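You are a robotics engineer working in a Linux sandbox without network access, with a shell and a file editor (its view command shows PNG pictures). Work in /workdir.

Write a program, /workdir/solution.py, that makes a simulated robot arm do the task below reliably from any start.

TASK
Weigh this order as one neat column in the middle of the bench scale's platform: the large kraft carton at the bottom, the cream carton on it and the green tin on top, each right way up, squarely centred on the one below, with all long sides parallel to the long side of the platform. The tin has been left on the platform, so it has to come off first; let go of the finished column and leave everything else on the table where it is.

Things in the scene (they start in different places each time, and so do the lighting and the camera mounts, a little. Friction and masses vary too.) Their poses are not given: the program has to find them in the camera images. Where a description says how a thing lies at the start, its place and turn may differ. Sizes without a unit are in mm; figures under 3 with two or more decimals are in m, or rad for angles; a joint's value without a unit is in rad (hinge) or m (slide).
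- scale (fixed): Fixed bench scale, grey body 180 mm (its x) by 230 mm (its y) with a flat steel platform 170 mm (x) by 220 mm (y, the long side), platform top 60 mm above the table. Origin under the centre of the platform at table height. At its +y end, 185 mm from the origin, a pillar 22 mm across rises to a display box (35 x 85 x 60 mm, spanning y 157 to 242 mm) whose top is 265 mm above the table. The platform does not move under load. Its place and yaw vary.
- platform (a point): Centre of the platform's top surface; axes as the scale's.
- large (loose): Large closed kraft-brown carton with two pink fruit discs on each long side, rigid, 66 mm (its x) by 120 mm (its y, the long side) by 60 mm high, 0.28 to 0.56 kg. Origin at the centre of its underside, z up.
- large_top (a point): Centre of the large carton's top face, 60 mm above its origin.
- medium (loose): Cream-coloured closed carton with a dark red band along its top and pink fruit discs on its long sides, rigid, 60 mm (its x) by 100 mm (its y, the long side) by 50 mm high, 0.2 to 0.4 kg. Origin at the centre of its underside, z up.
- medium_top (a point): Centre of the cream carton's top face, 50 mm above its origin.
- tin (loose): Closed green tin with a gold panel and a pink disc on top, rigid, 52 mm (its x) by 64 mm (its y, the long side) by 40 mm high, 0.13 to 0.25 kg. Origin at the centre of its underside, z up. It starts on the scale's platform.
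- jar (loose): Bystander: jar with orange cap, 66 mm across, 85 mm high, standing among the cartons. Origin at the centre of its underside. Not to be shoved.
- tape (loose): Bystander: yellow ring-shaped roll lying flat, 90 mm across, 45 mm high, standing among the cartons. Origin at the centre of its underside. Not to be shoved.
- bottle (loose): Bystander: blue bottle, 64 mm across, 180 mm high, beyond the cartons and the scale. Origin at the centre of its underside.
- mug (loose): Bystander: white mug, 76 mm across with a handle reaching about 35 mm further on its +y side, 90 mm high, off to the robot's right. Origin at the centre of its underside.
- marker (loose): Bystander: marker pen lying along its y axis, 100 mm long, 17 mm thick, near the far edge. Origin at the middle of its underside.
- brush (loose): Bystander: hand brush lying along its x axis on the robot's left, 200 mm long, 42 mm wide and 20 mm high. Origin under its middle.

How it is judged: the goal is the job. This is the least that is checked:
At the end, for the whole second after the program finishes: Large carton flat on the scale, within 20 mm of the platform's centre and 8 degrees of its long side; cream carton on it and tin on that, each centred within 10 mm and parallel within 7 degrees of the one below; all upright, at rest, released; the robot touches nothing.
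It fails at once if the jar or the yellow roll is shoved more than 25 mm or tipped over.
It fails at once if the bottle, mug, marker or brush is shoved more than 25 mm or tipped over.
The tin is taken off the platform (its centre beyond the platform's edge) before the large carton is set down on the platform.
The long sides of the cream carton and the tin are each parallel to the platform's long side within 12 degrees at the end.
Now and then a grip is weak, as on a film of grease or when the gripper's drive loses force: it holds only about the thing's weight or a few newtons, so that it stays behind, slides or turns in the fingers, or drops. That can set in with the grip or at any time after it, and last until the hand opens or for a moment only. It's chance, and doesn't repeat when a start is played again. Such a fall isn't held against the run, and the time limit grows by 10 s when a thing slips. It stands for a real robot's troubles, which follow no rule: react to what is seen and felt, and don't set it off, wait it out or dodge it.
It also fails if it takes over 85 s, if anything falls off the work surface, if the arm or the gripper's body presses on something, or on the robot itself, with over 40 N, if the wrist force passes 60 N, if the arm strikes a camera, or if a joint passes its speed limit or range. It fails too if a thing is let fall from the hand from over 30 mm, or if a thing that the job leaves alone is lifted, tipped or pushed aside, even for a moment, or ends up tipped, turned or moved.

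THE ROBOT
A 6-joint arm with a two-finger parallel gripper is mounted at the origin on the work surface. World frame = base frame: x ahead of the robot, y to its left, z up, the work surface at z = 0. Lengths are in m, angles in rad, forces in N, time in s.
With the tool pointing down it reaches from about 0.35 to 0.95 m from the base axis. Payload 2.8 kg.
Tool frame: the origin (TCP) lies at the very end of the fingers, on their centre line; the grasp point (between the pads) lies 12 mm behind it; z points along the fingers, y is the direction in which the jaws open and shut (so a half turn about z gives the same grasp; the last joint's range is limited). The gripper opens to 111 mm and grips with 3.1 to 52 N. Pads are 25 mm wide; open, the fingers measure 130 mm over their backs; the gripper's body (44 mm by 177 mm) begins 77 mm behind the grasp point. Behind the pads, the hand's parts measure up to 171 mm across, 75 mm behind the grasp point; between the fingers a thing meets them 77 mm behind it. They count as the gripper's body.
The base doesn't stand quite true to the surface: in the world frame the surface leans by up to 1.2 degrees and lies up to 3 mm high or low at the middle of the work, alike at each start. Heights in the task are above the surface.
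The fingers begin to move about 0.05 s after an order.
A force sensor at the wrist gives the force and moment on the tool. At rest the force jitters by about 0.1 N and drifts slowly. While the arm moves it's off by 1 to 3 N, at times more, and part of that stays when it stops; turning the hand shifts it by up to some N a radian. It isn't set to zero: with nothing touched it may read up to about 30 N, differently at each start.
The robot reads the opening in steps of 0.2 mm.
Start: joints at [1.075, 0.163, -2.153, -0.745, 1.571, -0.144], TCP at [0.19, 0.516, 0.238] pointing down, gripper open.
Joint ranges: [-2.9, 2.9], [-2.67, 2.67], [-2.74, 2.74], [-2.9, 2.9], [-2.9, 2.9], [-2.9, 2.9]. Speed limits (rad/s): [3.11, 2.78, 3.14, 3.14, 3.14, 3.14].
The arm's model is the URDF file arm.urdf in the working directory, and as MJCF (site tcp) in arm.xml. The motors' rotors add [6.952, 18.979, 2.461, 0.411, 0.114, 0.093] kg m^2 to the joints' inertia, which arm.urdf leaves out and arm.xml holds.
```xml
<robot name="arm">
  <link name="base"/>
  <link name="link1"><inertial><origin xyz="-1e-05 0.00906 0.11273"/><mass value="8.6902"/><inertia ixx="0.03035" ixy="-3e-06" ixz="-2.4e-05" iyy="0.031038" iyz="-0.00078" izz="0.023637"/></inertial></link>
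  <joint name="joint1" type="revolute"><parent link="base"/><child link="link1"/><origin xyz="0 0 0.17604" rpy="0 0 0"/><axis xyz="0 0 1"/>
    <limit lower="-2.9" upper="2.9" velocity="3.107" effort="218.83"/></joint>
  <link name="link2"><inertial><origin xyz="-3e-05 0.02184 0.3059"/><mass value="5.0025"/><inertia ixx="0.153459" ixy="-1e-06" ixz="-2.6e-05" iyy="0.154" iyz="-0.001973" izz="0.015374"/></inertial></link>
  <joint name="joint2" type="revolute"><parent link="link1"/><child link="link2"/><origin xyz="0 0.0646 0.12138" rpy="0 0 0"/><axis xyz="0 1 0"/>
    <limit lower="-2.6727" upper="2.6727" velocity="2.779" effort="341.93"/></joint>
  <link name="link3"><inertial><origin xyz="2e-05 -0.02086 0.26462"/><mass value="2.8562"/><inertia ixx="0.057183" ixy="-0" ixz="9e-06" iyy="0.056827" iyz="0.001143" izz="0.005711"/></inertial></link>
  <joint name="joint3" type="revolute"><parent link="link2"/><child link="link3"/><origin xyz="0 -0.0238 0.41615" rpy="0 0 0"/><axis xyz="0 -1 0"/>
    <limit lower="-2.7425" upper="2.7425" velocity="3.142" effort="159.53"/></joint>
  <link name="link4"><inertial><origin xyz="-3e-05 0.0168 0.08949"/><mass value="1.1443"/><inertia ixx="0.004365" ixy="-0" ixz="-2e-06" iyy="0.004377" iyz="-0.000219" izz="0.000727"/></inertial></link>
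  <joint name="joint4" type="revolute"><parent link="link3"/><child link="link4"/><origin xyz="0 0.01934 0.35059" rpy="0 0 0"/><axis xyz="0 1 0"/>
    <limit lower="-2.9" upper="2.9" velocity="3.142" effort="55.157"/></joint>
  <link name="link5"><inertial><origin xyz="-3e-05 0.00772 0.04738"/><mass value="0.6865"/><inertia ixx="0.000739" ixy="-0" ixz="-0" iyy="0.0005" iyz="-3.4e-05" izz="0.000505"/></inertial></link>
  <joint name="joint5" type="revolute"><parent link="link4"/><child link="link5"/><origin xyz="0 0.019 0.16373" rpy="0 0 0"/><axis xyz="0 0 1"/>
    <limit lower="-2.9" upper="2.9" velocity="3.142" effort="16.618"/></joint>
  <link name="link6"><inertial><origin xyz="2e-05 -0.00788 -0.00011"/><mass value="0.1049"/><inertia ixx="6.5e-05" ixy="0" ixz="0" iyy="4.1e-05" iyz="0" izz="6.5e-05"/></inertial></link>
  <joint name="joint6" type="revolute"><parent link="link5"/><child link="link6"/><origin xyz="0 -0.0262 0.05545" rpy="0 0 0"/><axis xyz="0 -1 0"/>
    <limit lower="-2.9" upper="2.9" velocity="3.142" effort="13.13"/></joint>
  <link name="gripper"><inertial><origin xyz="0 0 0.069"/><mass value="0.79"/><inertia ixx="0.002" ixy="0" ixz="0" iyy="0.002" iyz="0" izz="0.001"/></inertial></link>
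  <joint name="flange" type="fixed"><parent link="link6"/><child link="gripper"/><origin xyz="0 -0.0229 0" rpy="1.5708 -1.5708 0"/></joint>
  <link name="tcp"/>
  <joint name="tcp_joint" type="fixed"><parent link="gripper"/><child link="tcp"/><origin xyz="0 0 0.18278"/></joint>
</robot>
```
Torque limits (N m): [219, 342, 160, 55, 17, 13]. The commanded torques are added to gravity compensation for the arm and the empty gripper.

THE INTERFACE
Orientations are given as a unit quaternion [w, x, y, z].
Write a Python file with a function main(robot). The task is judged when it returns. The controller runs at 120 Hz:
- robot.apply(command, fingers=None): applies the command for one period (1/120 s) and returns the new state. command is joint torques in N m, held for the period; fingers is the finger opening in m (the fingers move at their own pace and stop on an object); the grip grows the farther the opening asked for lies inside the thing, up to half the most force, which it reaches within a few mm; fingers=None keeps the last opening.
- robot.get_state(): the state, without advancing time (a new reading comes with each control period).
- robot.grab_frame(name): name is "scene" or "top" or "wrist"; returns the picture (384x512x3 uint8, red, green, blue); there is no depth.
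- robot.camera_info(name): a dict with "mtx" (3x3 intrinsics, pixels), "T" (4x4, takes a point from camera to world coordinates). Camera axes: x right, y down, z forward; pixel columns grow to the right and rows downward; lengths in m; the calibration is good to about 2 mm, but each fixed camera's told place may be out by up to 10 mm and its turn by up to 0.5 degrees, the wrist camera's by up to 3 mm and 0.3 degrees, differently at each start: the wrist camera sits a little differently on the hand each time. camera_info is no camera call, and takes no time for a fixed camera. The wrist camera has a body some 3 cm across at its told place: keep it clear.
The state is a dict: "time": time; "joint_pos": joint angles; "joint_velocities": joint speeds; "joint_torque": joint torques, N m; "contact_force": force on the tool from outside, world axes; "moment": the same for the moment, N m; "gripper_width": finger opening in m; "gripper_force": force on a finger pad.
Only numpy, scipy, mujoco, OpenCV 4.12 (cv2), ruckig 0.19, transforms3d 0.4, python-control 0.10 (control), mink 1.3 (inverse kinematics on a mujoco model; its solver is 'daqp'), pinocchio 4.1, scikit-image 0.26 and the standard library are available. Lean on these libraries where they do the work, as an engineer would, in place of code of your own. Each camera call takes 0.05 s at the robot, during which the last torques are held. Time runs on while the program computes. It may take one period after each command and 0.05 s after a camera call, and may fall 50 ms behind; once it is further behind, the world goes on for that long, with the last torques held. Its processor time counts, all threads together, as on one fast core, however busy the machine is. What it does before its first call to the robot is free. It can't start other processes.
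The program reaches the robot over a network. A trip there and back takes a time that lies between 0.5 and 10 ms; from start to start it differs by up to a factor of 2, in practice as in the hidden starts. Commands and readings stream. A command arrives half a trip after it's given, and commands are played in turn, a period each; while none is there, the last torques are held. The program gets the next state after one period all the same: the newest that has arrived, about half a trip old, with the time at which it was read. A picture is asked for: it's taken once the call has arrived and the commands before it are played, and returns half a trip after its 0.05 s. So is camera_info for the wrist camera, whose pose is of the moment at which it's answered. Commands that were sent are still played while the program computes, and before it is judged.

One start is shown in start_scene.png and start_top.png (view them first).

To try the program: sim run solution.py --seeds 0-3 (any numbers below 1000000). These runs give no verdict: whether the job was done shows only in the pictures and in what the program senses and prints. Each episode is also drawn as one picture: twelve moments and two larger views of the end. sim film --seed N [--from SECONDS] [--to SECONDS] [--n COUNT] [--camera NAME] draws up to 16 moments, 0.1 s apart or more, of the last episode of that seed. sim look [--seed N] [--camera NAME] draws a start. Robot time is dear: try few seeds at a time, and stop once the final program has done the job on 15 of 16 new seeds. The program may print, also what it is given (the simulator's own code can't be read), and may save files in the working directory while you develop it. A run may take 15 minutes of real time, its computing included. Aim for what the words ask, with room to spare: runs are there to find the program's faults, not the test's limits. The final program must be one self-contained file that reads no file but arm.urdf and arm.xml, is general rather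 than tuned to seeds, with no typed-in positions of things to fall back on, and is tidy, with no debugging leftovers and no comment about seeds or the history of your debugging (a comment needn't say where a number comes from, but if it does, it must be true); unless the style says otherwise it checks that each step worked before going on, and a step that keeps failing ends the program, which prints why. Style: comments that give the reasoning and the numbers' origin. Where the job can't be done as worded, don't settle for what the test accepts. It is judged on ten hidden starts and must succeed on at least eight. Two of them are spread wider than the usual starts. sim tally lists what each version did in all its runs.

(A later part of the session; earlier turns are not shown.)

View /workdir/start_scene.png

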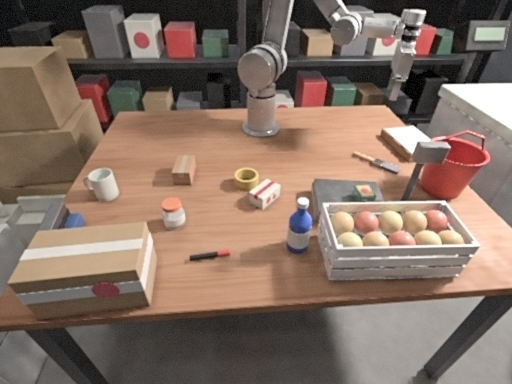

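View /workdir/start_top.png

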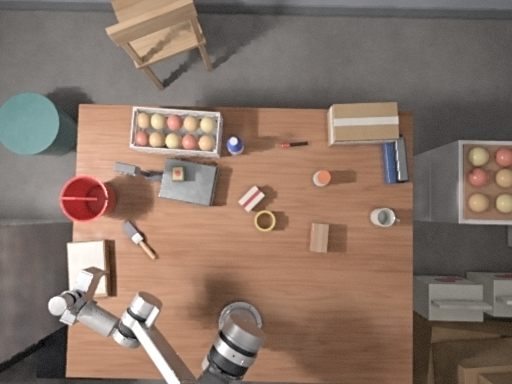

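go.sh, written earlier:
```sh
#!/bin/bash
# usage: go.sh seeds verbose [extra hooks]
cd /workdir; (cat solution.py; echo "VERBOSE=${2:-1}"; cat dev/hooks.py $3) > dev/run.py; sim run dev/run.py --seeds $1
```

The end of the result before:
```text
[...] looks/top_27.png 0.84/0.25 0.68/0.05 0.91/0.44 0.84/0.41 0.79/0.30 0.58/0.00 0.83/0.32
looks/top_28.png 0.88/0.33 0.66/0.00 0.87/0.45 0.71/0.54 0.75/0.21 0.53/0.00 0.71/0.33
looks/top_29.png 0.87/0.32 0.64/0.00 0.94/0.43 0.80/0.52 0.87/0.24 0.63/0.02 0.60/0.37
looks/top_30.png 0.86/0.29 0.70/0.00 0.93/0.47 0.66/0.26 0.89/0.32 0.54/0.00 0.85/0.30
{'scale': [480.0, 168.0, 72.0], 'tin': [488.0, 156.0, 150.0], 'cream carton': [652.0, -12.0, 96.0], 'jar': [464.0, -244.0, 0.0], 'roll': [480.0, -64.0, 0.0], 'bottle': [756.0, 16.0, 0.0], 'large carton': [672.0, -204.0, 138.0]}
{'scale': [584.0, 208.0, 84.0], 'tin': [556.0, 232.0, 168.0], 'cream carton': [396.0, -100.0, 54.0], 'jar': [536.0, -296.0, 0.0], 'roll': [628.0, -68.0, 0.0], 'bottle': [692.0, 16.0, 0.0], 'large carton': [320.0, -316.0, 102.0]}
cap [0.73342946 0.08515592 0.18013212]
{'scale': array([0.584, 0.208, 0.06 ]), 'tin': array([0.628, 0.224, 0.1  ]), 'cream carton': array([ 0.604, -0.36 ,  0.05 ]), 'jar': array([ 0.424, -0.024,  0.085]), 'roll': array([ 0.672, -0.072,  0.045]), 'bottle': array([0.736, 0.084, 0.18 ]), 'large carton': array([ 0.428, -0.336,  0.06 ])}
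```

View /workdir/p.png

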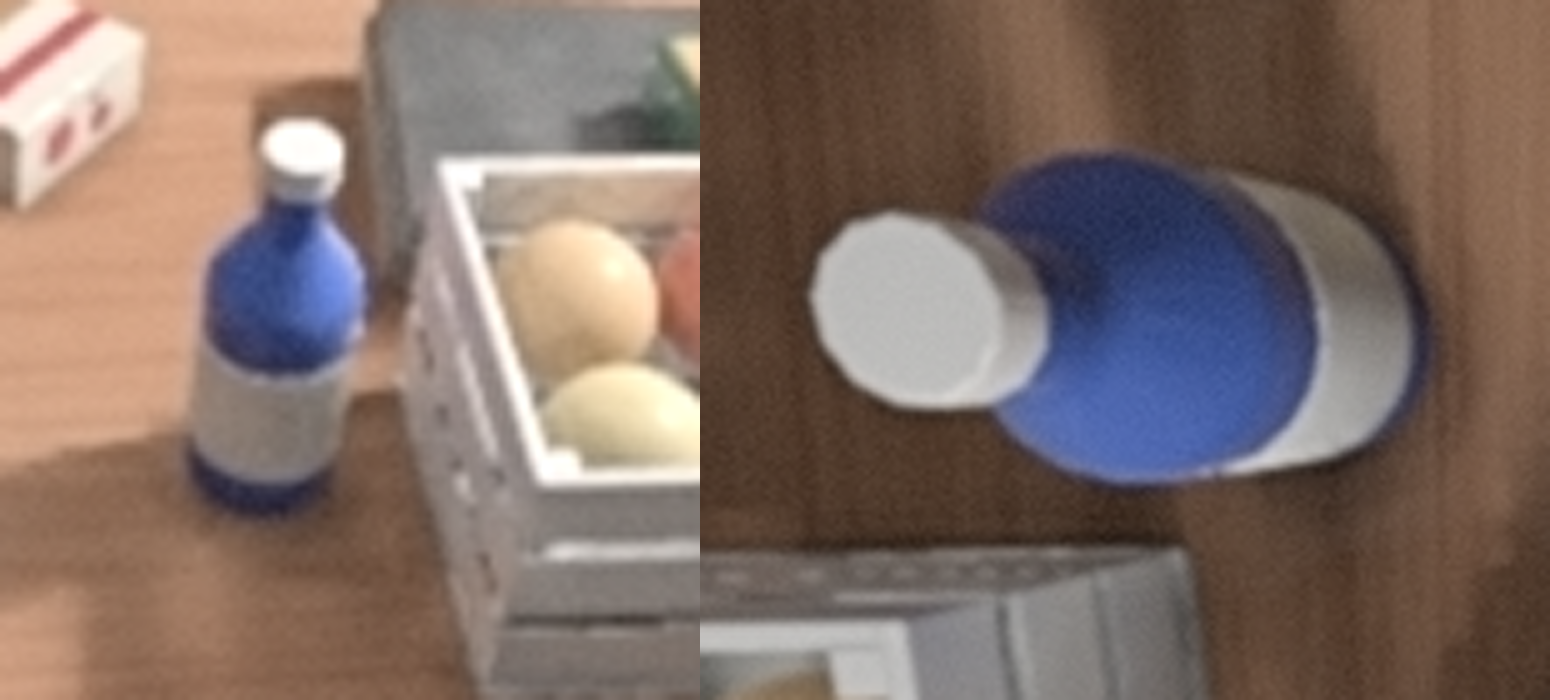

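```bash
cd /workdir; python3 - <<'E'
import sys; sys.path.insert(0,'dev'); from ed import Ed
r=Ed()
r('''BOTTLE_SHOULDER = 0.12  # rough height of the blue part that shows from above
''','''BOTTLE_SHOULDER = 0.12  # rough height of the blue part that shows from above
BOTTLE_NECK = (0.034, 0.035)  # across and high, judged from the pictures
''')
r.span('    if thing in ROUND_THINGS:\n        turns','    if thing is SCALE:  # the body','''    def cylinder(diameter, top):
        rim = np.array(circle(diameter))[:, 0]
        return transform(pose, np.vstack([rim + [0, 0, top], rim - [0, 0, thing.size[2]]]))

    if thing is BOTTLE:
        return [cylinder(thing.size[0], -BOTTLE_NECK[1]), cylinder(BOTTLE_NECK[0], 0)]
    if thing in ROUND_THINGS:
        return [cylinder(thing.size[0], 0)]
''')
r('(0.56, 0.0), np.array([0.30, 0.56])','(0.54, 0.0), np.array([0.32, 0.56])')
r('FIXED = np.array([0.01, 0.01, 0.008, 0.002, 0.002, 0.1])  # the platform\'s bevel would fake a tilt',
  'FIXED = np.array([0.01, 0.01, 0.0003, 0.002, 0.002, 0.1])  # the scale\'s rim would fake height and tilt')
r.span('        if not self.measure(view, SCALE, 0.04)','    def locate','''        # The sharply drawn tin gives the platform's height better than the platform's own edges.
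        top = self.poses[TIN][2, 3] - TIN.size[2] if self.measure(view, TIN, 0.04) else rough[2, 3]
        if not self.measure(view, SCALE, 0.04, [top]):
            raise Failure("the wrist camera does not show the scale where the top camera did")
        self.table.correct_top_camera(self.poses[SCALE][:2, 3] - rough[:2, 3], keep=self.measured)
        self.stack_yaw = self.nearest_yaw(yaw_of(self.poses[SCALE]), rough[:2, 3])

''')
r('''    def correct_top_camera(self, error):''','''    def correct_top_camera(self, error, keep):''')
r('''        for pose in self.poses.values():
            pose[:2, 3] += error''','''        for thing in self.poses.keys() - keep:
            self.poses[thing][:2, 3] += error''')
r.span('        # The pads leave it free','        if best[1] < GOOD_FIT','''        axes = np.kron(np.eye(2), abs(self.in_hand[:3, :3].T))  # spreads: hand's axes to the thing's
        # Most likely it sits as before, except that the jaws have centred it. Trying that first
        # keeps the top and bottom edges of its end, which lie close in the picture, apart.
        centred, _ = view.fit(self.held, hand @ self.in_hand, axes @ [1e-5, 0.005, 0.002, 0.01, 1e-4, 0.01], (12, 6))
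        best = view.fit(self.held, centred, axes @ [0.0005, 0.002, 0.002, 0.005, 0.003, 0.005], (3, 3))
        # Otherwise it has slid, or turned about the jaws' axis.
        for slide, turn in product((0, 0.010, 0.020), np.radians([0, 12, -12, 24, -24])):
            if best[1] > 0.75:
                break
            guess = hand @ frame(z=PAD_HEIGHT, pitch=turn) @ frame(z=-PAD_HEIGHT - slide) @ self.in_hand
            moved = view.fit(self.held, guess, axes @ [0.01, 0.003, 0.01, 0.01, 0.1, 0.01], (12, 6, 3))
            if moved[1] > best[1] + 0.1:
                best = moved
''')
r('''def frame(x=0.0, y=0.0, z=0.0, yaw=0.0):
    c, s = np.cos(yaw), np.sin(yaw)
    return np.array([[c, -s, 0, x], [s, c, 0, y], [0, 0, 1, z], [0, 0, 0, 1.0]])''','''def frame(x=0.0, y=0.0, z=0.0, yaw=0.0, pitch=0.0):
    c, s, cp, sp = np.cos(yaw), np.sin(yaw), np.cos(pitch), np.sin(pitch)
    return np.array([[c * cp, -s, c * sp, x], [s * cp, c, s * sp, y], [-sp, 0, cp, z], [0, 0, 0, 1]])''')
r('''        for quarter, depth, shift in product(range(-4, 5), (thing.depth, 0.020), (0, 0.012, -0.012)):
            yaw = yaw_of(pose) + quarter * np.pi / 2
            width = thing.size[0 if quarter % 2 else 1]
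            if width > FULLY_OPEN - 0.01 or not self.wrist_can_take(yaw, pose[:2, 3]):
                continue
''','''        for quarter, depth, shift in product(range(-4, 5), (thing.depth, 0.020), np.arange(-4, 5) * 0.008):
            yaw = yaw_of(pose) + quarter * np.pi / 2
            length, width = thing.size[1::-1] if quarter % 2 else thing.size[:2]
            pads_on = abs(shift) < length / 2 - 0.013
            if width > FULLY_OPEN - 0.01 or not pads_on or not self.wrist_can_take(yaw, pose[:2, 3]):
                continue
''')
r('- 0.004 * (shift != 0)','- 0.3 * abs(shift)')
r('''        if clutter:  # a deep shadow can pass for clutter, and the way down is guarded by force
            return self.plan_grip(thing, clutter=False)
        raise Failure(f"there is no room for the hand at the {thing.name}")
''','''        # A deep shadow can pass for clutter, and the way down is guarded by force.
        return self.plan_grip(thing, clutter=False) if clutter else None
''')
r('''            self.locate(thing, self.plan_grip(thing).pose[3])
        grip = self.plan_grip(thing)
''','''            # Seen at the turn of the grip, the camera's mount error is the same as in the hand.
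            grip = self.plan_grip(thing)
            self.locate(thing, grip.pose[3] if grip else self.nearest_yaw(self.stack_yaw, self.poses[thing][:2, 3]))
        grip = self.plan_grip(thing)
        if grip is None:
            raise Failure(f"there is no room for the hand at the {thing.name}")
''')
r('abs(np.arctan2(place[1], place[0]) - yaw) < 2.5','abs(np.arctan2(place[1], place[0]) - yaw) < 2.55')
r.save()
h=Ed('dev/hooks.py')
h("    if g.room<0.0149","    if g is None: print('   no grip',k)\n    elif g.room<0.0149")
h("    if VERBOSE or r[1]<0.8: print","    if VERBOSE>1 or (VERBOSE and sc): print")
h("if VERBOSE or not r: print(\"   hold\",r,","if VERBOSE or not r: print(\"   hold\",r,[round(float(c[3][1]),2) for c in _V[-1]['calls'][1:]],")
h.save()
E
dev/go.sh 4,17,9,19
```

```text
seed 4: ran (38.1 s, 1.2 s of it while the program computed)
  peaks (forces smoothed over 0.04 s; joint_speed as a share of its limit): {'wrist_N': 6.47, 'joint_speed': 0.6}
  printed:
       1.7 fit tin sc=0.94 q=1.00 p=[492.7 153.8  95.8] n=[-0.  -0.1] yaw=155.0 d=[-0.7 -0.1 -4.2]
       1.7 fit scale sc=0.75 q=0.77 p=[488.  169.9  55.3] n=[-0.   0.1] yaw=71.1 d=[ 2.1 -0.4 -0.5]
       hold True [0.79] [-0.1 -0.2 28.8] 0.2 0.0
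       hold True [0.82] [ 0.  -0.1 29. ] 0.2 0.1
       8.9 touch at [335.3 261.2   7.5] dz=1.0 cmd err [0.2 0.1 0.4]
      8.9 s  tin taken off the platform
       11.1 fit large carton sc=0.84 q=0.92 p=[ 683.5 -205.5   56.8] n=[-0.1 -0.7] yaw=141.4 d=[ 0.8 -0.2 -3.2]
       hold True [0.91] [ 0.9 -0.3 36.5] 2.0 -179.9
       hold True [0.97] [ 0.9 -0.4 36.6] 2.4 180.0
       17.4 touch at [490.5 168.7  81.7] dz=1.6 cmd err [0.7 0.4 0.7]
       18.6 fit large carton sc=0.91 q=1.00 p=[490.3 169.4 116.9] n=[0.2 0.2] yaw=71.3 d=[-0.3  0.7 -1.5]
     18.6 s  large carton in place, 2.1 mm and 0.1 degrees off
       grip cream carton room=10 w=0.1 [ 0.64  -0.012  0.018  0.105] {}
       19.8 fit cream carton sc=0.98 q=0.92 p=[659.9 -13.2  49.8] n=[-0.3  0.2] yaw=95.1 d=[ 0.9  0.1 -0.2]
       grip cream carton room=6 w=0.1 [ 0.644 -0.015  0.018  0.089] {}
       hold True [0.84] [15.9  0.  30.8] 0.4 89.9
       hold True [0.92] [15.9 -0.  31.1] 0.9 89.7
       25.6 touch at [475.3 174.4 137.6] dz=1.0 cmd err [0.7 0.3 0.8]
       27.5 fit cream carton sc=1.00 q=0.92 p=[489.9 170.1 168.1] n=[-0.1  0.1] yaw=71.2 d=[-1.2  0.1 -0.6]
     27.5 s  cream carton in place, 0.8 mm and 0.1 degrees off
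       29.1 fit tin sc=0.91 q=1.00 p=[335.1 261.6  35.3] n=[-0.  -0.1] yaw=71.1 d=[ 0.3  0.4 -1.2]
       hold True [0.95] [-0.4 -0.1 29.5] 0.5 -0.1
       hold True [0.9] [-0.5 -0.1 29.5] 0.8 -0.1
       35.6 touch at [490.9 170.7 177.8] dz=-1.2 cmd err [0.5 0.2 0.6]
       36.8 fit tin sc=0.95 q=1.00 p=[490.7 171.  206. ] n=[-0.1 -0.1] yaw=71.2 d=[ 0.7  0.4 -1.3]
     36.8 s  tin in place, 1.3 mm and 0.1 degrees off
     36.8 s  the column is finished
    data/r_2147706_9561.pkl
seed 17: ran (38.83 s, 1.19 s of it while the program computed)
  peaks (forces smoothed over 0.04 s; joint_speed as a share of its limit): {'wrist_N': 6.39, 'joint_speed': 0.6}
  printed:
       1.8 fit tin sc=0.97 q=1.00 p=[568.4 222.7 101.8] n=[ 0. -0.] yaw=72.1 d=[ 0.8 -0.2  1.8]
       1.8 fit scale sc=0.79 q=0.79 p=[598.5 201.2  61.6] n=[-0.1 -0.1] yaw=83.8 d=[ 2.3 -1.3 -0.2]
       hold True [1.0] [-0.7  0.5 29.1] 0.5 -0.2
       hold True [1.0] [-0.8  0.5 29.1] 0.7 -0.2
       7.9 touch at [429.3 228.6  13. ] dz=0.1 cmd err [ 0.3 -0.1  0.4]
      7.9 s  tin taken off the platform
       10.1 fit large carton sc=0.39 q=0.92 p=[ 332.8 -327.7   57.5] n=[ 0.1 -0.2] yaw=98.1 d=[ 1.  -0.5 -2.5]
       hold True [0.84] [ 1.2  0.4 35.9] 0.3 -0.1
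       hold True [0.65, 0.98] [ 2.7  0.6 36.7] 0.7 -0.2
       18.5 touch at [600.1 198.3  86. ] dz=0.3 cmd err [0.8 0.5 0.9]
       19.6 fit large carton sc=0.55 q=1.00 p=[600.2 201.4 123.6] n=[-0.3 -0.1] yaw=83.8 d=[ 0.3 -0.3  0.8]
     19.6 s  large carton in place, 2.0 mm and 0.0 degrees off
       21.1 fit cream carton sc=1.00 q=0.92 p=[ 410.7 -107.9   52.8] n=[-0.2 -0.1] yaw=54.0 d=[0.8 0.3 2.8]
       hold True [0.9] [-0.4  0.6 29.9] 1.0 -0.4
       hold True [0.97] [-0.4  0.5 29.9] 1.5 -0.4
       27.5 touch at [602.6 201.3 143.8] dz=-1.0 cmd err [0.6 0.1 0.7]
       28.7 fit cream carton sc=1.00 q=0.92 p=[602.4 201.2 174.3] n=[-0.1 -0.1] yaw=83.8 d=[ 0.2 -0.4  0.6]
     28.7 s  cream carton in place, 2.3 mm and 0.1 degrees off
       30.2 fit tin sc=0.92 q=1.00 p=[429.2 228.7  41.3] n=[-0.  -0.1] yaw=83.9 d=[ 0.8 -0.3 -0.8]
       hold True [1.0] [-0.5  0.6 29.1] 0.4 -0.3
       hold True [1.0] [-0.6  0.5 28.9] 0.6 -0.3
       36.4 touch at [604.  202.  184.3] dz=-1.4 cmd err [0.6 0.2 0.8]
       37.5 fit tin sc=0.95 q=1.00 p=[603.8 202.1 212.2] n=[-0.  -0.1] yaw=83.8 d=[ 0.8 -0.4 -0.9]
     37.5 s  tin in place, 1.8 mm and 0.1 degrees off
     37.5 s  the column is finished
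    data/r_2147711_9563.pkl
seed 9: ran (36.38 s, 1.23 s of it while the program computed)
  peaks (forces smoothed over 0.04 s; joint_speed as a share of its limit): {'wrist_N': 6.69, 'joint_speed': 0.59}
  printed:
       1.9 fit tin sc=0.96 q=1.00 p=[573.1 235.   99. ] n=[-0.  -0.1] yaw=142.4 d=[ 0.1  1.3 -1. ]
       1.9 fit scale sc=0.77 q=0.79 p=[600.8 208.3  59.5] n=[-0.1  0.1] yaw=102.9 d=[3.7 1.4 0.5]
       hold True [0.79] [-0.7 -1.4 30.1] 0.4 -0.2
       hold True [0.76] [-0.8 -1.3 29.8] 0.4 -0.2
       8.1 touch at [430.  180.7   9.9] dz=-0.1 cmd err [0.3 0.1 0.4]
      8.1 s  tin taken off the platform
       10.1 fit large carton sc=0.65 q=0.92 p=[ 515.4 -221.9   59.5] n=[-0.2 -0.3] yaw=28.9 d=[ 0.4 -0.5 -0.5]
       hold True [0.98] [-0.6 -1.2 36.2] 2.0 -0.2
       hold True [1.0] [-0.9 -1.3 36. ] 2.0 -0.2
       16.4 touch at [602.3 208.6  86.4] dz=1.0 cmd err [ 0.9 -0.1  0.9]
       17.5 fit large carton sc=0.77 q=1.00 p=[603.5 208.7 121.6] n=[-0.1  0.5] yaw=103.2 d=[-1.1  0.6 -0.8]
     17.5 s  large carton in place, 2.7 mm and 0.2 degrees off
       18.9 fit cream carton sc=1.00 q=0.96 p=[639.2 -55.8  53.3] n=[-0.  -0.2] yaw=12.4 d=[ 0.4 -0.2  3.3]
       hold True [0.92] [-0.4 -1.2 30.6] 2.2 -0.2
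       hold True [0.92] [-0.6 -1.4 29.4] 1.1 -0.1
       25.0 touch at [603.7 208.8 142.5] dz=-0.6 cmd err [ 0.8 -0.   0.9]
       26.2 fit cream carton sc=1.00 q=0.92 p=[604.9 209.3 172.7] n=[-0.1  0.1] yaw=103.0 d=[0.8 0.2 0.7]
     26.2 s  cream carton in place, 1.5 mm and 0.0 degrees off
       27.7 fit tin sc=0.92 q=1.00 p=[431.2 181.4  39. ] n=[-0.  0.] yaw=103.0 d=[-0.8  0.5 -0.7]
       hold True [1.0] [-1.  -1.3 29.4] 0.5 -0.2
       hold True [0.95] [-1.1 -1.3 29.2] 0.7 -0.3
       33.9 touch at [604.2 210.7 182.2] dz=-1.7 cmd err [0.5 0.4 0.8]
       35.0 fit tin sc=0.96 q=1.00 p=[605.5 211.1 210.9] n=[-0.  -0.1] yaw=103.1 d=[-0.7  0.4 -0.5]
     35.0 s  tin in place, 1.9 mm and 0.2 degrees off
     35.0 s  the column is finished
    data/r_2147688_9567.pkl
seed 19: ran (38.83 s, 1.18 s of it while the program computed)
  peaks (forces smoothed over 0.04 s; joint_speed as a share of its limit): {'wrist_N': 6.01, 'joint_speed': 0.6}
  printed:
       1.7 fit tin sc=0.94 q=1.00 p=[560.6 316.3  98.5] n=[0.1 0. ] yaw=167.8 d=[-0.5 -0.4 -1.5]
       1.7 fit scale sc=0.78 q=0.97 p=[562.7 245.8  57.8] n=[-0.1  0. ] yaw=69.6 d=[ 0.6  0.5 -0.7]
       hold True [1.0] [16.   1.3 29.7] 0.3 179.8
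       hold True [0.9] [16.1  1.3 29.7] 0.2 179.7
       8.8 touch at [388.  272.6   9.1] dz=0.9 cmd err [0.3 0.  0.4]
      8.8 s  tin taken off the platform
       11.1 fit large carton sc=0.86 q=0.92 p=[ 410.4 -356.9   56.1] n=[ 0.1 -0.3] yaw=108.6 d=[ 1.4 -0.1 -3.9]
       hold True [0.96] [ 0.3  1.2 36.4] 1.2 179.9
       hold True [0.93] [ 0.5  1.3 36.8] 1.4 179.8
       18.4 touch at [565.9 245.   84.5] dz=2.8 cmd err [0.8 0.6 0.9]
       19.6 fit large carton sc=0.92 q=1.00 p=[564.6 246.1 120.8] n=[-0.2 -0.1] yaw=69.7 d=[ 0.1  0.3 -0.6]
     19.6 s  large carton in place, 2.1 mm and 0.1 degrees off
       21.1 fit cream carton sc=0.99 q=0.96 p=[466.4  60.1  51.9] n=[ 0.1 -0.1] yaw=132.7 d=[ 0.5 -0.   1.9]
       hold True [0.97] [-0.8  1.5 29.4] 0.4 -0.2
       hold True [0.97] [-1.   1.4 28.8] 0.4 -0.2
       27.3 touch at [567.  246.6 141.8] dz=-0.6 cmd err [0.6 0.3 0.7]
       28.5 fit cream carton sc=0.99 q=0.92 p=[565.6 246.8 171.7] n=[-0.2  0.1] yaw=69.6 d=[ 0.8 -0.1  1.2]
     28.5 s  cream carton in place, 1.3 mm and 0.0 degrees off
       30.0 fit tin sc=0.90 q=1.00 p=[392.5 289.1  38.5] n=[-0.1 -0.1] yaw=69.7 d=[ 0.9  0.1 -0.5]
       hold True [1.0] [-0.8  1.5 29.8] 0.5 -0.3
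       hold True [1.0] [-0.8  1.5 29.7] 0.7 -0.5
       36.3 touch at [568.4 247.3 181.3] dz=-1.0 cmd err [0.7 0.4 0.9]
       37.5 fit tin sc=0.94 q=1.00 p=[567.2 248.2 209.7] n=[-0.1 -0.1] yaw=69.8 d=[-0.6 -0.8 -1.3]
     37.5 s  tin in place, 2.2 mm and 0.2 degrees off
     37.5 s  the column is finished
    data/r_2147720_9568.pkl
seed 4 drawn, picture: /workdir/pics/film_10_4.png
seed 9 drawn, picture: /workdir/pics/film_10_9.png
seed 17 drawn, picture: /workdir/pics/film_10_17.png
seed 19 drawn, picture: /workdir/pics/film_10_19.png
4 run
```

View /workdir/pics/film_10_4.png

```bash
cd /workdir; sim tally; python3 - <<'E'
import sys,pickle; sys.path[:0]=['.','dev']; import show,cv2
o=[]
for f in ['2147706_9561','2147711_9563','2147688_9567']:
    V,L=pickle.load(open(f'data/r_{f}.pkl','rb'))
    for i in (1,2,4):
        r=V[i]; r['calls']=[c for c in r['calls'] if c[0]=='fit'][-1:]; o.append(show.draw(r))
show.sheet(o,'m.png')
E
```

View /workdir/m.png

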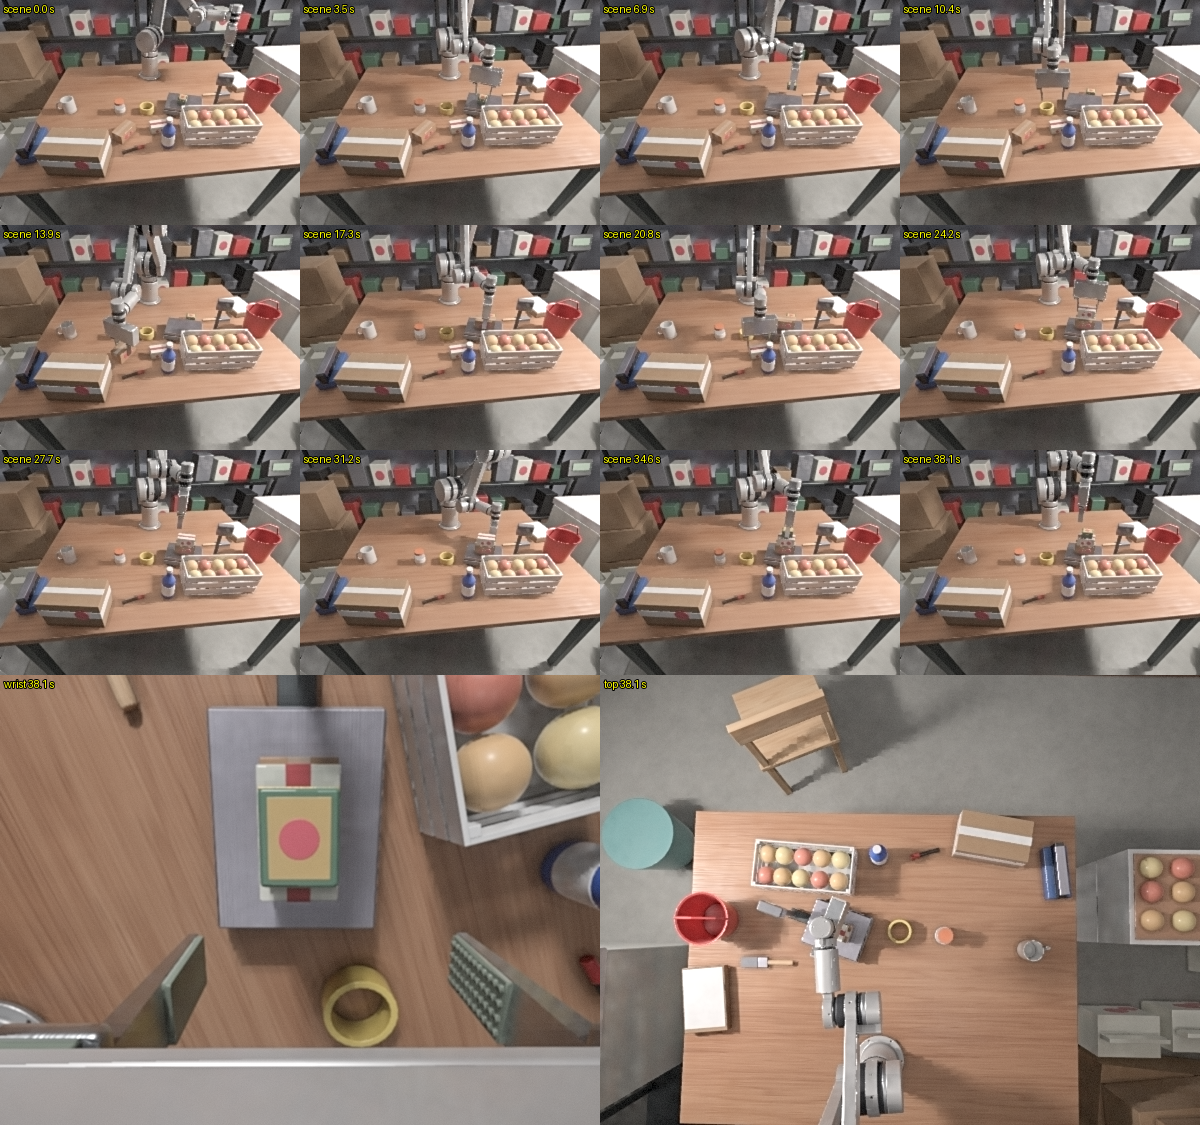

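```text
version 1, dev/probe0.py: 1 runs, on seeds 0; peak wrist force 0 N, highest fall 0 mm, largest shift of a thing to be left alone 0 mm
version 2, dev/probe1.py: 1 runs, on seeds 0; peak wrist force 2 N, highest fall 0 mm, largest shift of a thing to be left alone 0 mm
version 3, dev/run.py: 1 runs, on seeds 1; peak wrist force 24 N, highest fall 0 mm, largest shift of a thing to be left alone 0 mm
version 4, dev/run.py: 3 runs, on seeds 4,17,22; peak wrist force 8 N, highest fall 0 mm, largest shift of a thing to be left alone 0 mm
version 5, dev/run.py: 4 runs, on seeds 4,9,17,19; peak wrist force 7 N, highest fall 0 mm, largest shift of a thing to be left alone 0 mm
The program as it stands hasn't run.
```

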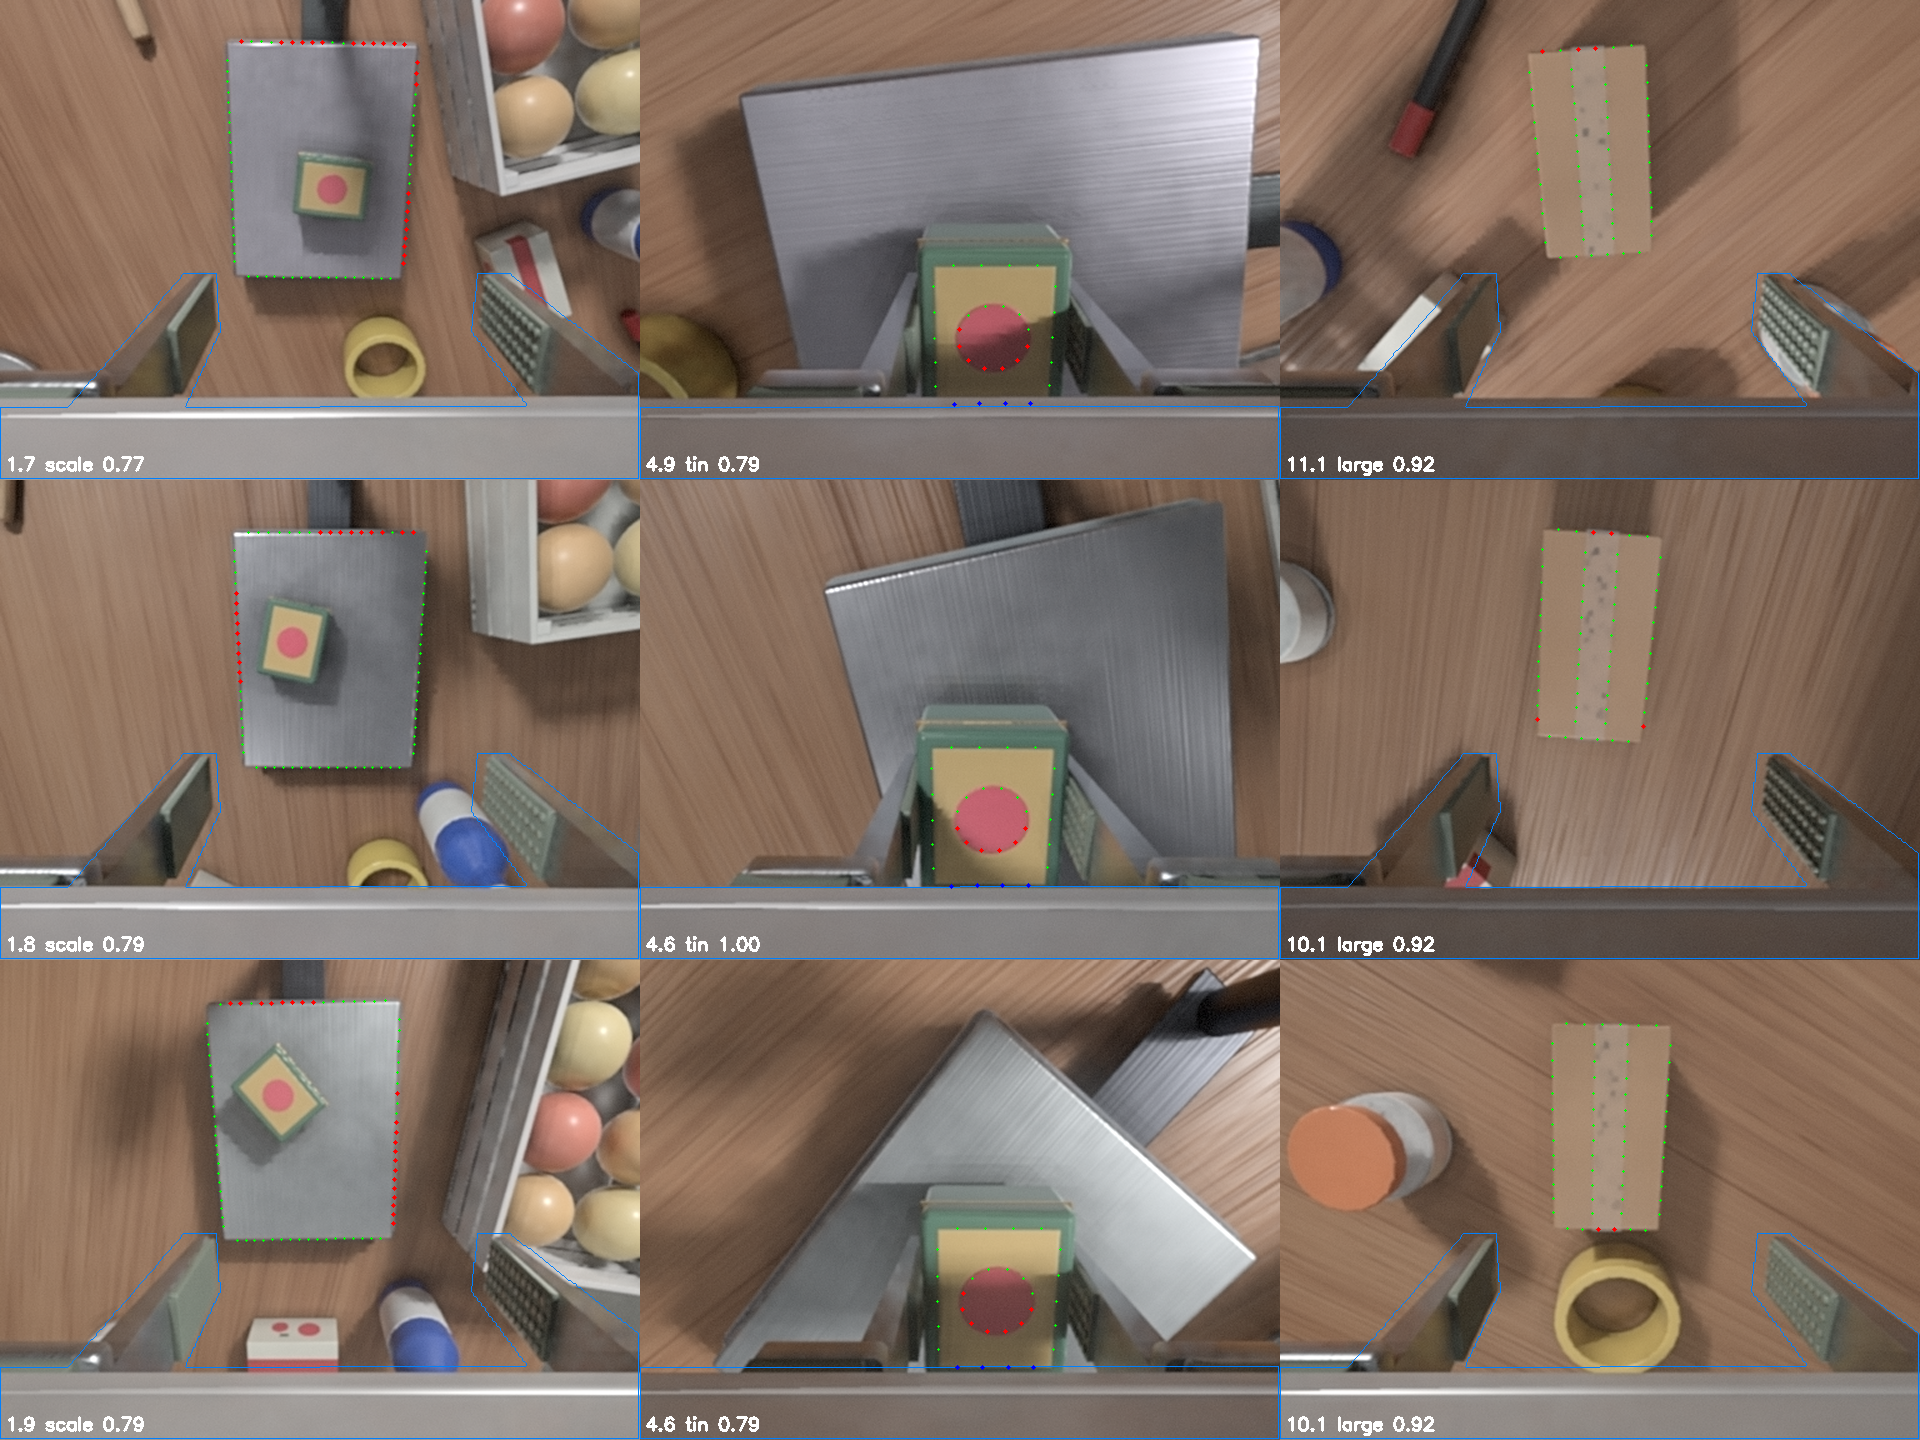

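```bash
cd /workdir; python3 - <<'E'
import sys,pickle,glob,numpy as np,mujoco; sys.path[:0]=['.','dev']; import solution as S
np.set_printoptions(precision=2,suppress=True,linewidth=160)
m=mujoco.MjModel.from_xml_path('arm.xml');d=mujoco.MjData(m)
def fk(q): d.qpos[:]=q; mujoco.mj_kinematics(m,d); return d.site_xpos[0].copy()
V,L=pickle.load(open('data/r_2147688_9567.pkl','rb'))
for r in L[(L[:,0]>14.6)&(L[:,0]<16.5)][::8]: print(round(r[0],2),(fk(r[7:13])-fk(r[1:7]))*1e3,(r[7:13]-r[1:7])*1e3,(r[21]-L[0,21]).round(1),r[22])
# residuals of tin edges in hand
out=[]
for f in ['2147706_9561','2147711_9563','2147688_9567','2147720_9568']:
    V,L=pickle.load(open(f'data/r_{f}.pkl','rb'))
    for r in V[1:]:
        c=[c for c in r['calls'] if c[0]=='fit' and c[1]=='tin']
        if c and len(r['b'])==1:
            v=S.View(r['im'],r['K'],r['T'],r['g'],r['b']); p=c[-1][3][0]; P=v.edge_pieces(S.TIN,p)[-12:]; e=v.project(S.transform(p,P)); ed,no,seen,found=v.find_edges(e,4)
            out.append(np.linalg.norm(ed-v.project(p[:3,3]),axis=1)-np.linalg.norm(e.mean(1)-v.project(p[:3,3]),axis=1))
print(np.array(out))
E
```

```text
14.61 [ 0.14 -0.04  0.21] [-0.14 -0.17 -0.23 -0.89  0.08  0.57] -3.7 0.065844
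14.68 [ 0.13 -0.04  0.19] [-0.12 -0.13 -0.19 -0.81  0.03  0.54] -3.9 0.065844
14.74 [ 0.12 -0.1   0.2 ] [-0.21 -0.21 -0.32 -0.9   0.05  0.69] -3.6 0.065844
14.81 [ 0.13 -0.1   0.23] [-0.19 -0.24 -0.33 -0.93 -0.02  0.64] -3.3 0.065844
14.92 [ 0.13 -0.11  0.26] [-0.21 -0.32 -0.29 -0.8   0.    0.67] -2.9 0.065844
14.99 [-0.14 -0.17 -0.16] [-0.22 -0.11  0.28  1.53 -0.01  0.64] -3.2 0.065844
15.06 [ 0.22 -0.12  0.03] [-0.26 -0.08  1.49  2.77  0.02  0.53] -3.8 0.065844
15.12 [ 0.08 -0.18 -0.1 ] [-0.29 -0.    1.08  2.41 -0.02  0.5 ] -3.6 0.065844
15.19 [ 0.03 -0.22 -0.09] [-0.34 -0.06  0.62  1.7  -0.01  0.39] -3.5 0.065844
15.26 [-0.02 -0.25 -0.09] [-0.38 -0.12  0.41  1.49 -0.01  0.33] -5.3 0.065844
15.32 [ 0.17 -0.2   0.09] [-0.37 -0.17  0.63  1.21 -0.01  0.31] -4.4 0.065844
15.39 [ 0.18 -0.19  0.12] [-0.35 -0.21  0.65  1.23  0.02  0.31] -3.8 0.065844
15.46 [ 0.17 -0.2   0.15] [-0.36 -0.31  0.64  1.36 -0.04  0.33] -3.7 0.065844
15.52 [ 0.3  -0.19  0.17] [-0.39 -0.16  0.85  1.15 -0.01  0.3 ] -4.0 0.065844
15.59 [ 0.5  -0.1   0.31] [-0.34 -0.07  1.08  0.66  0.03  0.34] -3.3 0.065844
15.66 [ 0.6  -0.1   0.35] [-0.36 -0.    1.29  0.68  0.01  0.35] -3.3 0.065844
15.72 [ 0.43 -0.15  0.24] [-0.38 -0.03  0.84  0.47  0.    0.29] -3.7 0.065844
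15.79 [ 0.28 -0.16  0.15] [-0.34 -0.07  0.61  0.59 -0.    0.31] -3.5 0.065844
15.86 [ 0.4  -0.14  0.26] [-0.36 -0.13  0.84  0.67  0.03  0.32] -1.4 0.065844
15.92 [ 0.98 -0.07  0.92] [-0.37 -0.43  1.03 -1.16 -0.17  0.34] 1.0 0.065844
15.99 [ 0.96 -0.06  0.89] [-0.36 -0.4   1.02 -1.12 -0.13  0.35] 0.9 0.065844
16.06 [ 0.94 -0.05  0.87] [-0.39 -0.39  0.99 -1.1   0.02  0.27] -0.3 0.070122
16.12 [ 0.93 -0.05  0.87] [-0.38 -0.4   0.98 -1.1   0.    0.3 ] -0.4 0.07719
16.19 [ 0.93 -0.04  0.86] [-0.38 -0.39  0.99 -1.09  0.03  0.3 ] -0.3 0.085188
16.26 [ 0.95 -0.04  0.85] [-0.39 -0.34  1.03 -1.11  0.03  0.32] -0.4 0.088722
16.32 [ 0.93 -0.02  0.86] [-0.34 -0.37  1.   -1.11 -0.01  0.31] -0.4 0.089652
16.39 [ 0.91 -0.04  0.78] [-0.36 -0.23  0.97 -1.22  0.01  0.31] -0.5 0.089838
16.46 [ 0.4  -0.16  0.11] [-0.39  0.3   0.52 -0.48  0.03  0.34] -1.8 0.09207
[[ 0.16  0.47  0.85  1.1   1.54  1.74  1.85  1.75  1.57  1.25  0.48 -0.18]
 [ 0.09 -0.01  0.6   0.88  1.23  1.62  1.8   1.85  1.71  1.31  0.76  0.3 ]
 [ 0.18  0.1   0.63  0.87  1.11  1.2   1.29  1.36  1.32  1.09  0.68  0.41]
 [ 0.23  0.07  0.6   0.86  1.04  1.12  1.19  1.35  1.35  1.19  0.88  0.4 ]
 [ 0.37  0.31  0.47  0.82  1.16  1.05  1.09  1.13  1.19  1.09  0.7   0.49]
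 [ 0.37  0.26  0.71  0.86  0.82  0.85  0.91  0.96  1.06  1.03  0.66  0.4 ]
 [ 0.46  0.36  0.68  0.69  0.8   0.79  0.83  0.95  1.04  0.89  0.66  0.47]
 [ 0.4   0.21  0.64  0.69  0.84  0.81  0.87  1.07  1.16  1.01  0.72  0.52]
 [ 0.3   0.55  0.98  1.33  1.64  1.64  1.5   1.57  1.35  1.19  0.64  0.2 ]
 [ 0.3   0.51  0.83  1.1   1.34  1.55  1.67  1.78  1.75  1.39  0.83  0.27]
 [ 0.29  0.56  0.89  1.08  1.19  1.22  1.19  1.26  1.28  1.12  0.73  0.31]
 [ 0.07  0.54  0.98  1.14  1.25  1.26  1.24  1.3   1.37  1.05  0.64  0.23]
 [ 1.1   1.12  1.15  1.17  0.91  0.81  0.69  0.54  0.35  0.34  0.95  1.11]
 [ 1.43  1.46  1.26  1.08  0.82  0.56  0.29  0.06  0.62  0.88  1.21  1.45]
 [ 0.39  0.31  0.84  0.96  0.96  0.96  0.9   0.84  0.88  0.76  0.59  0.42]
 [ 0.38  0.18  0.69  0.8   0.79  0.75  0.7   0.84  0.93  0.87  0.7   0.52]]
```

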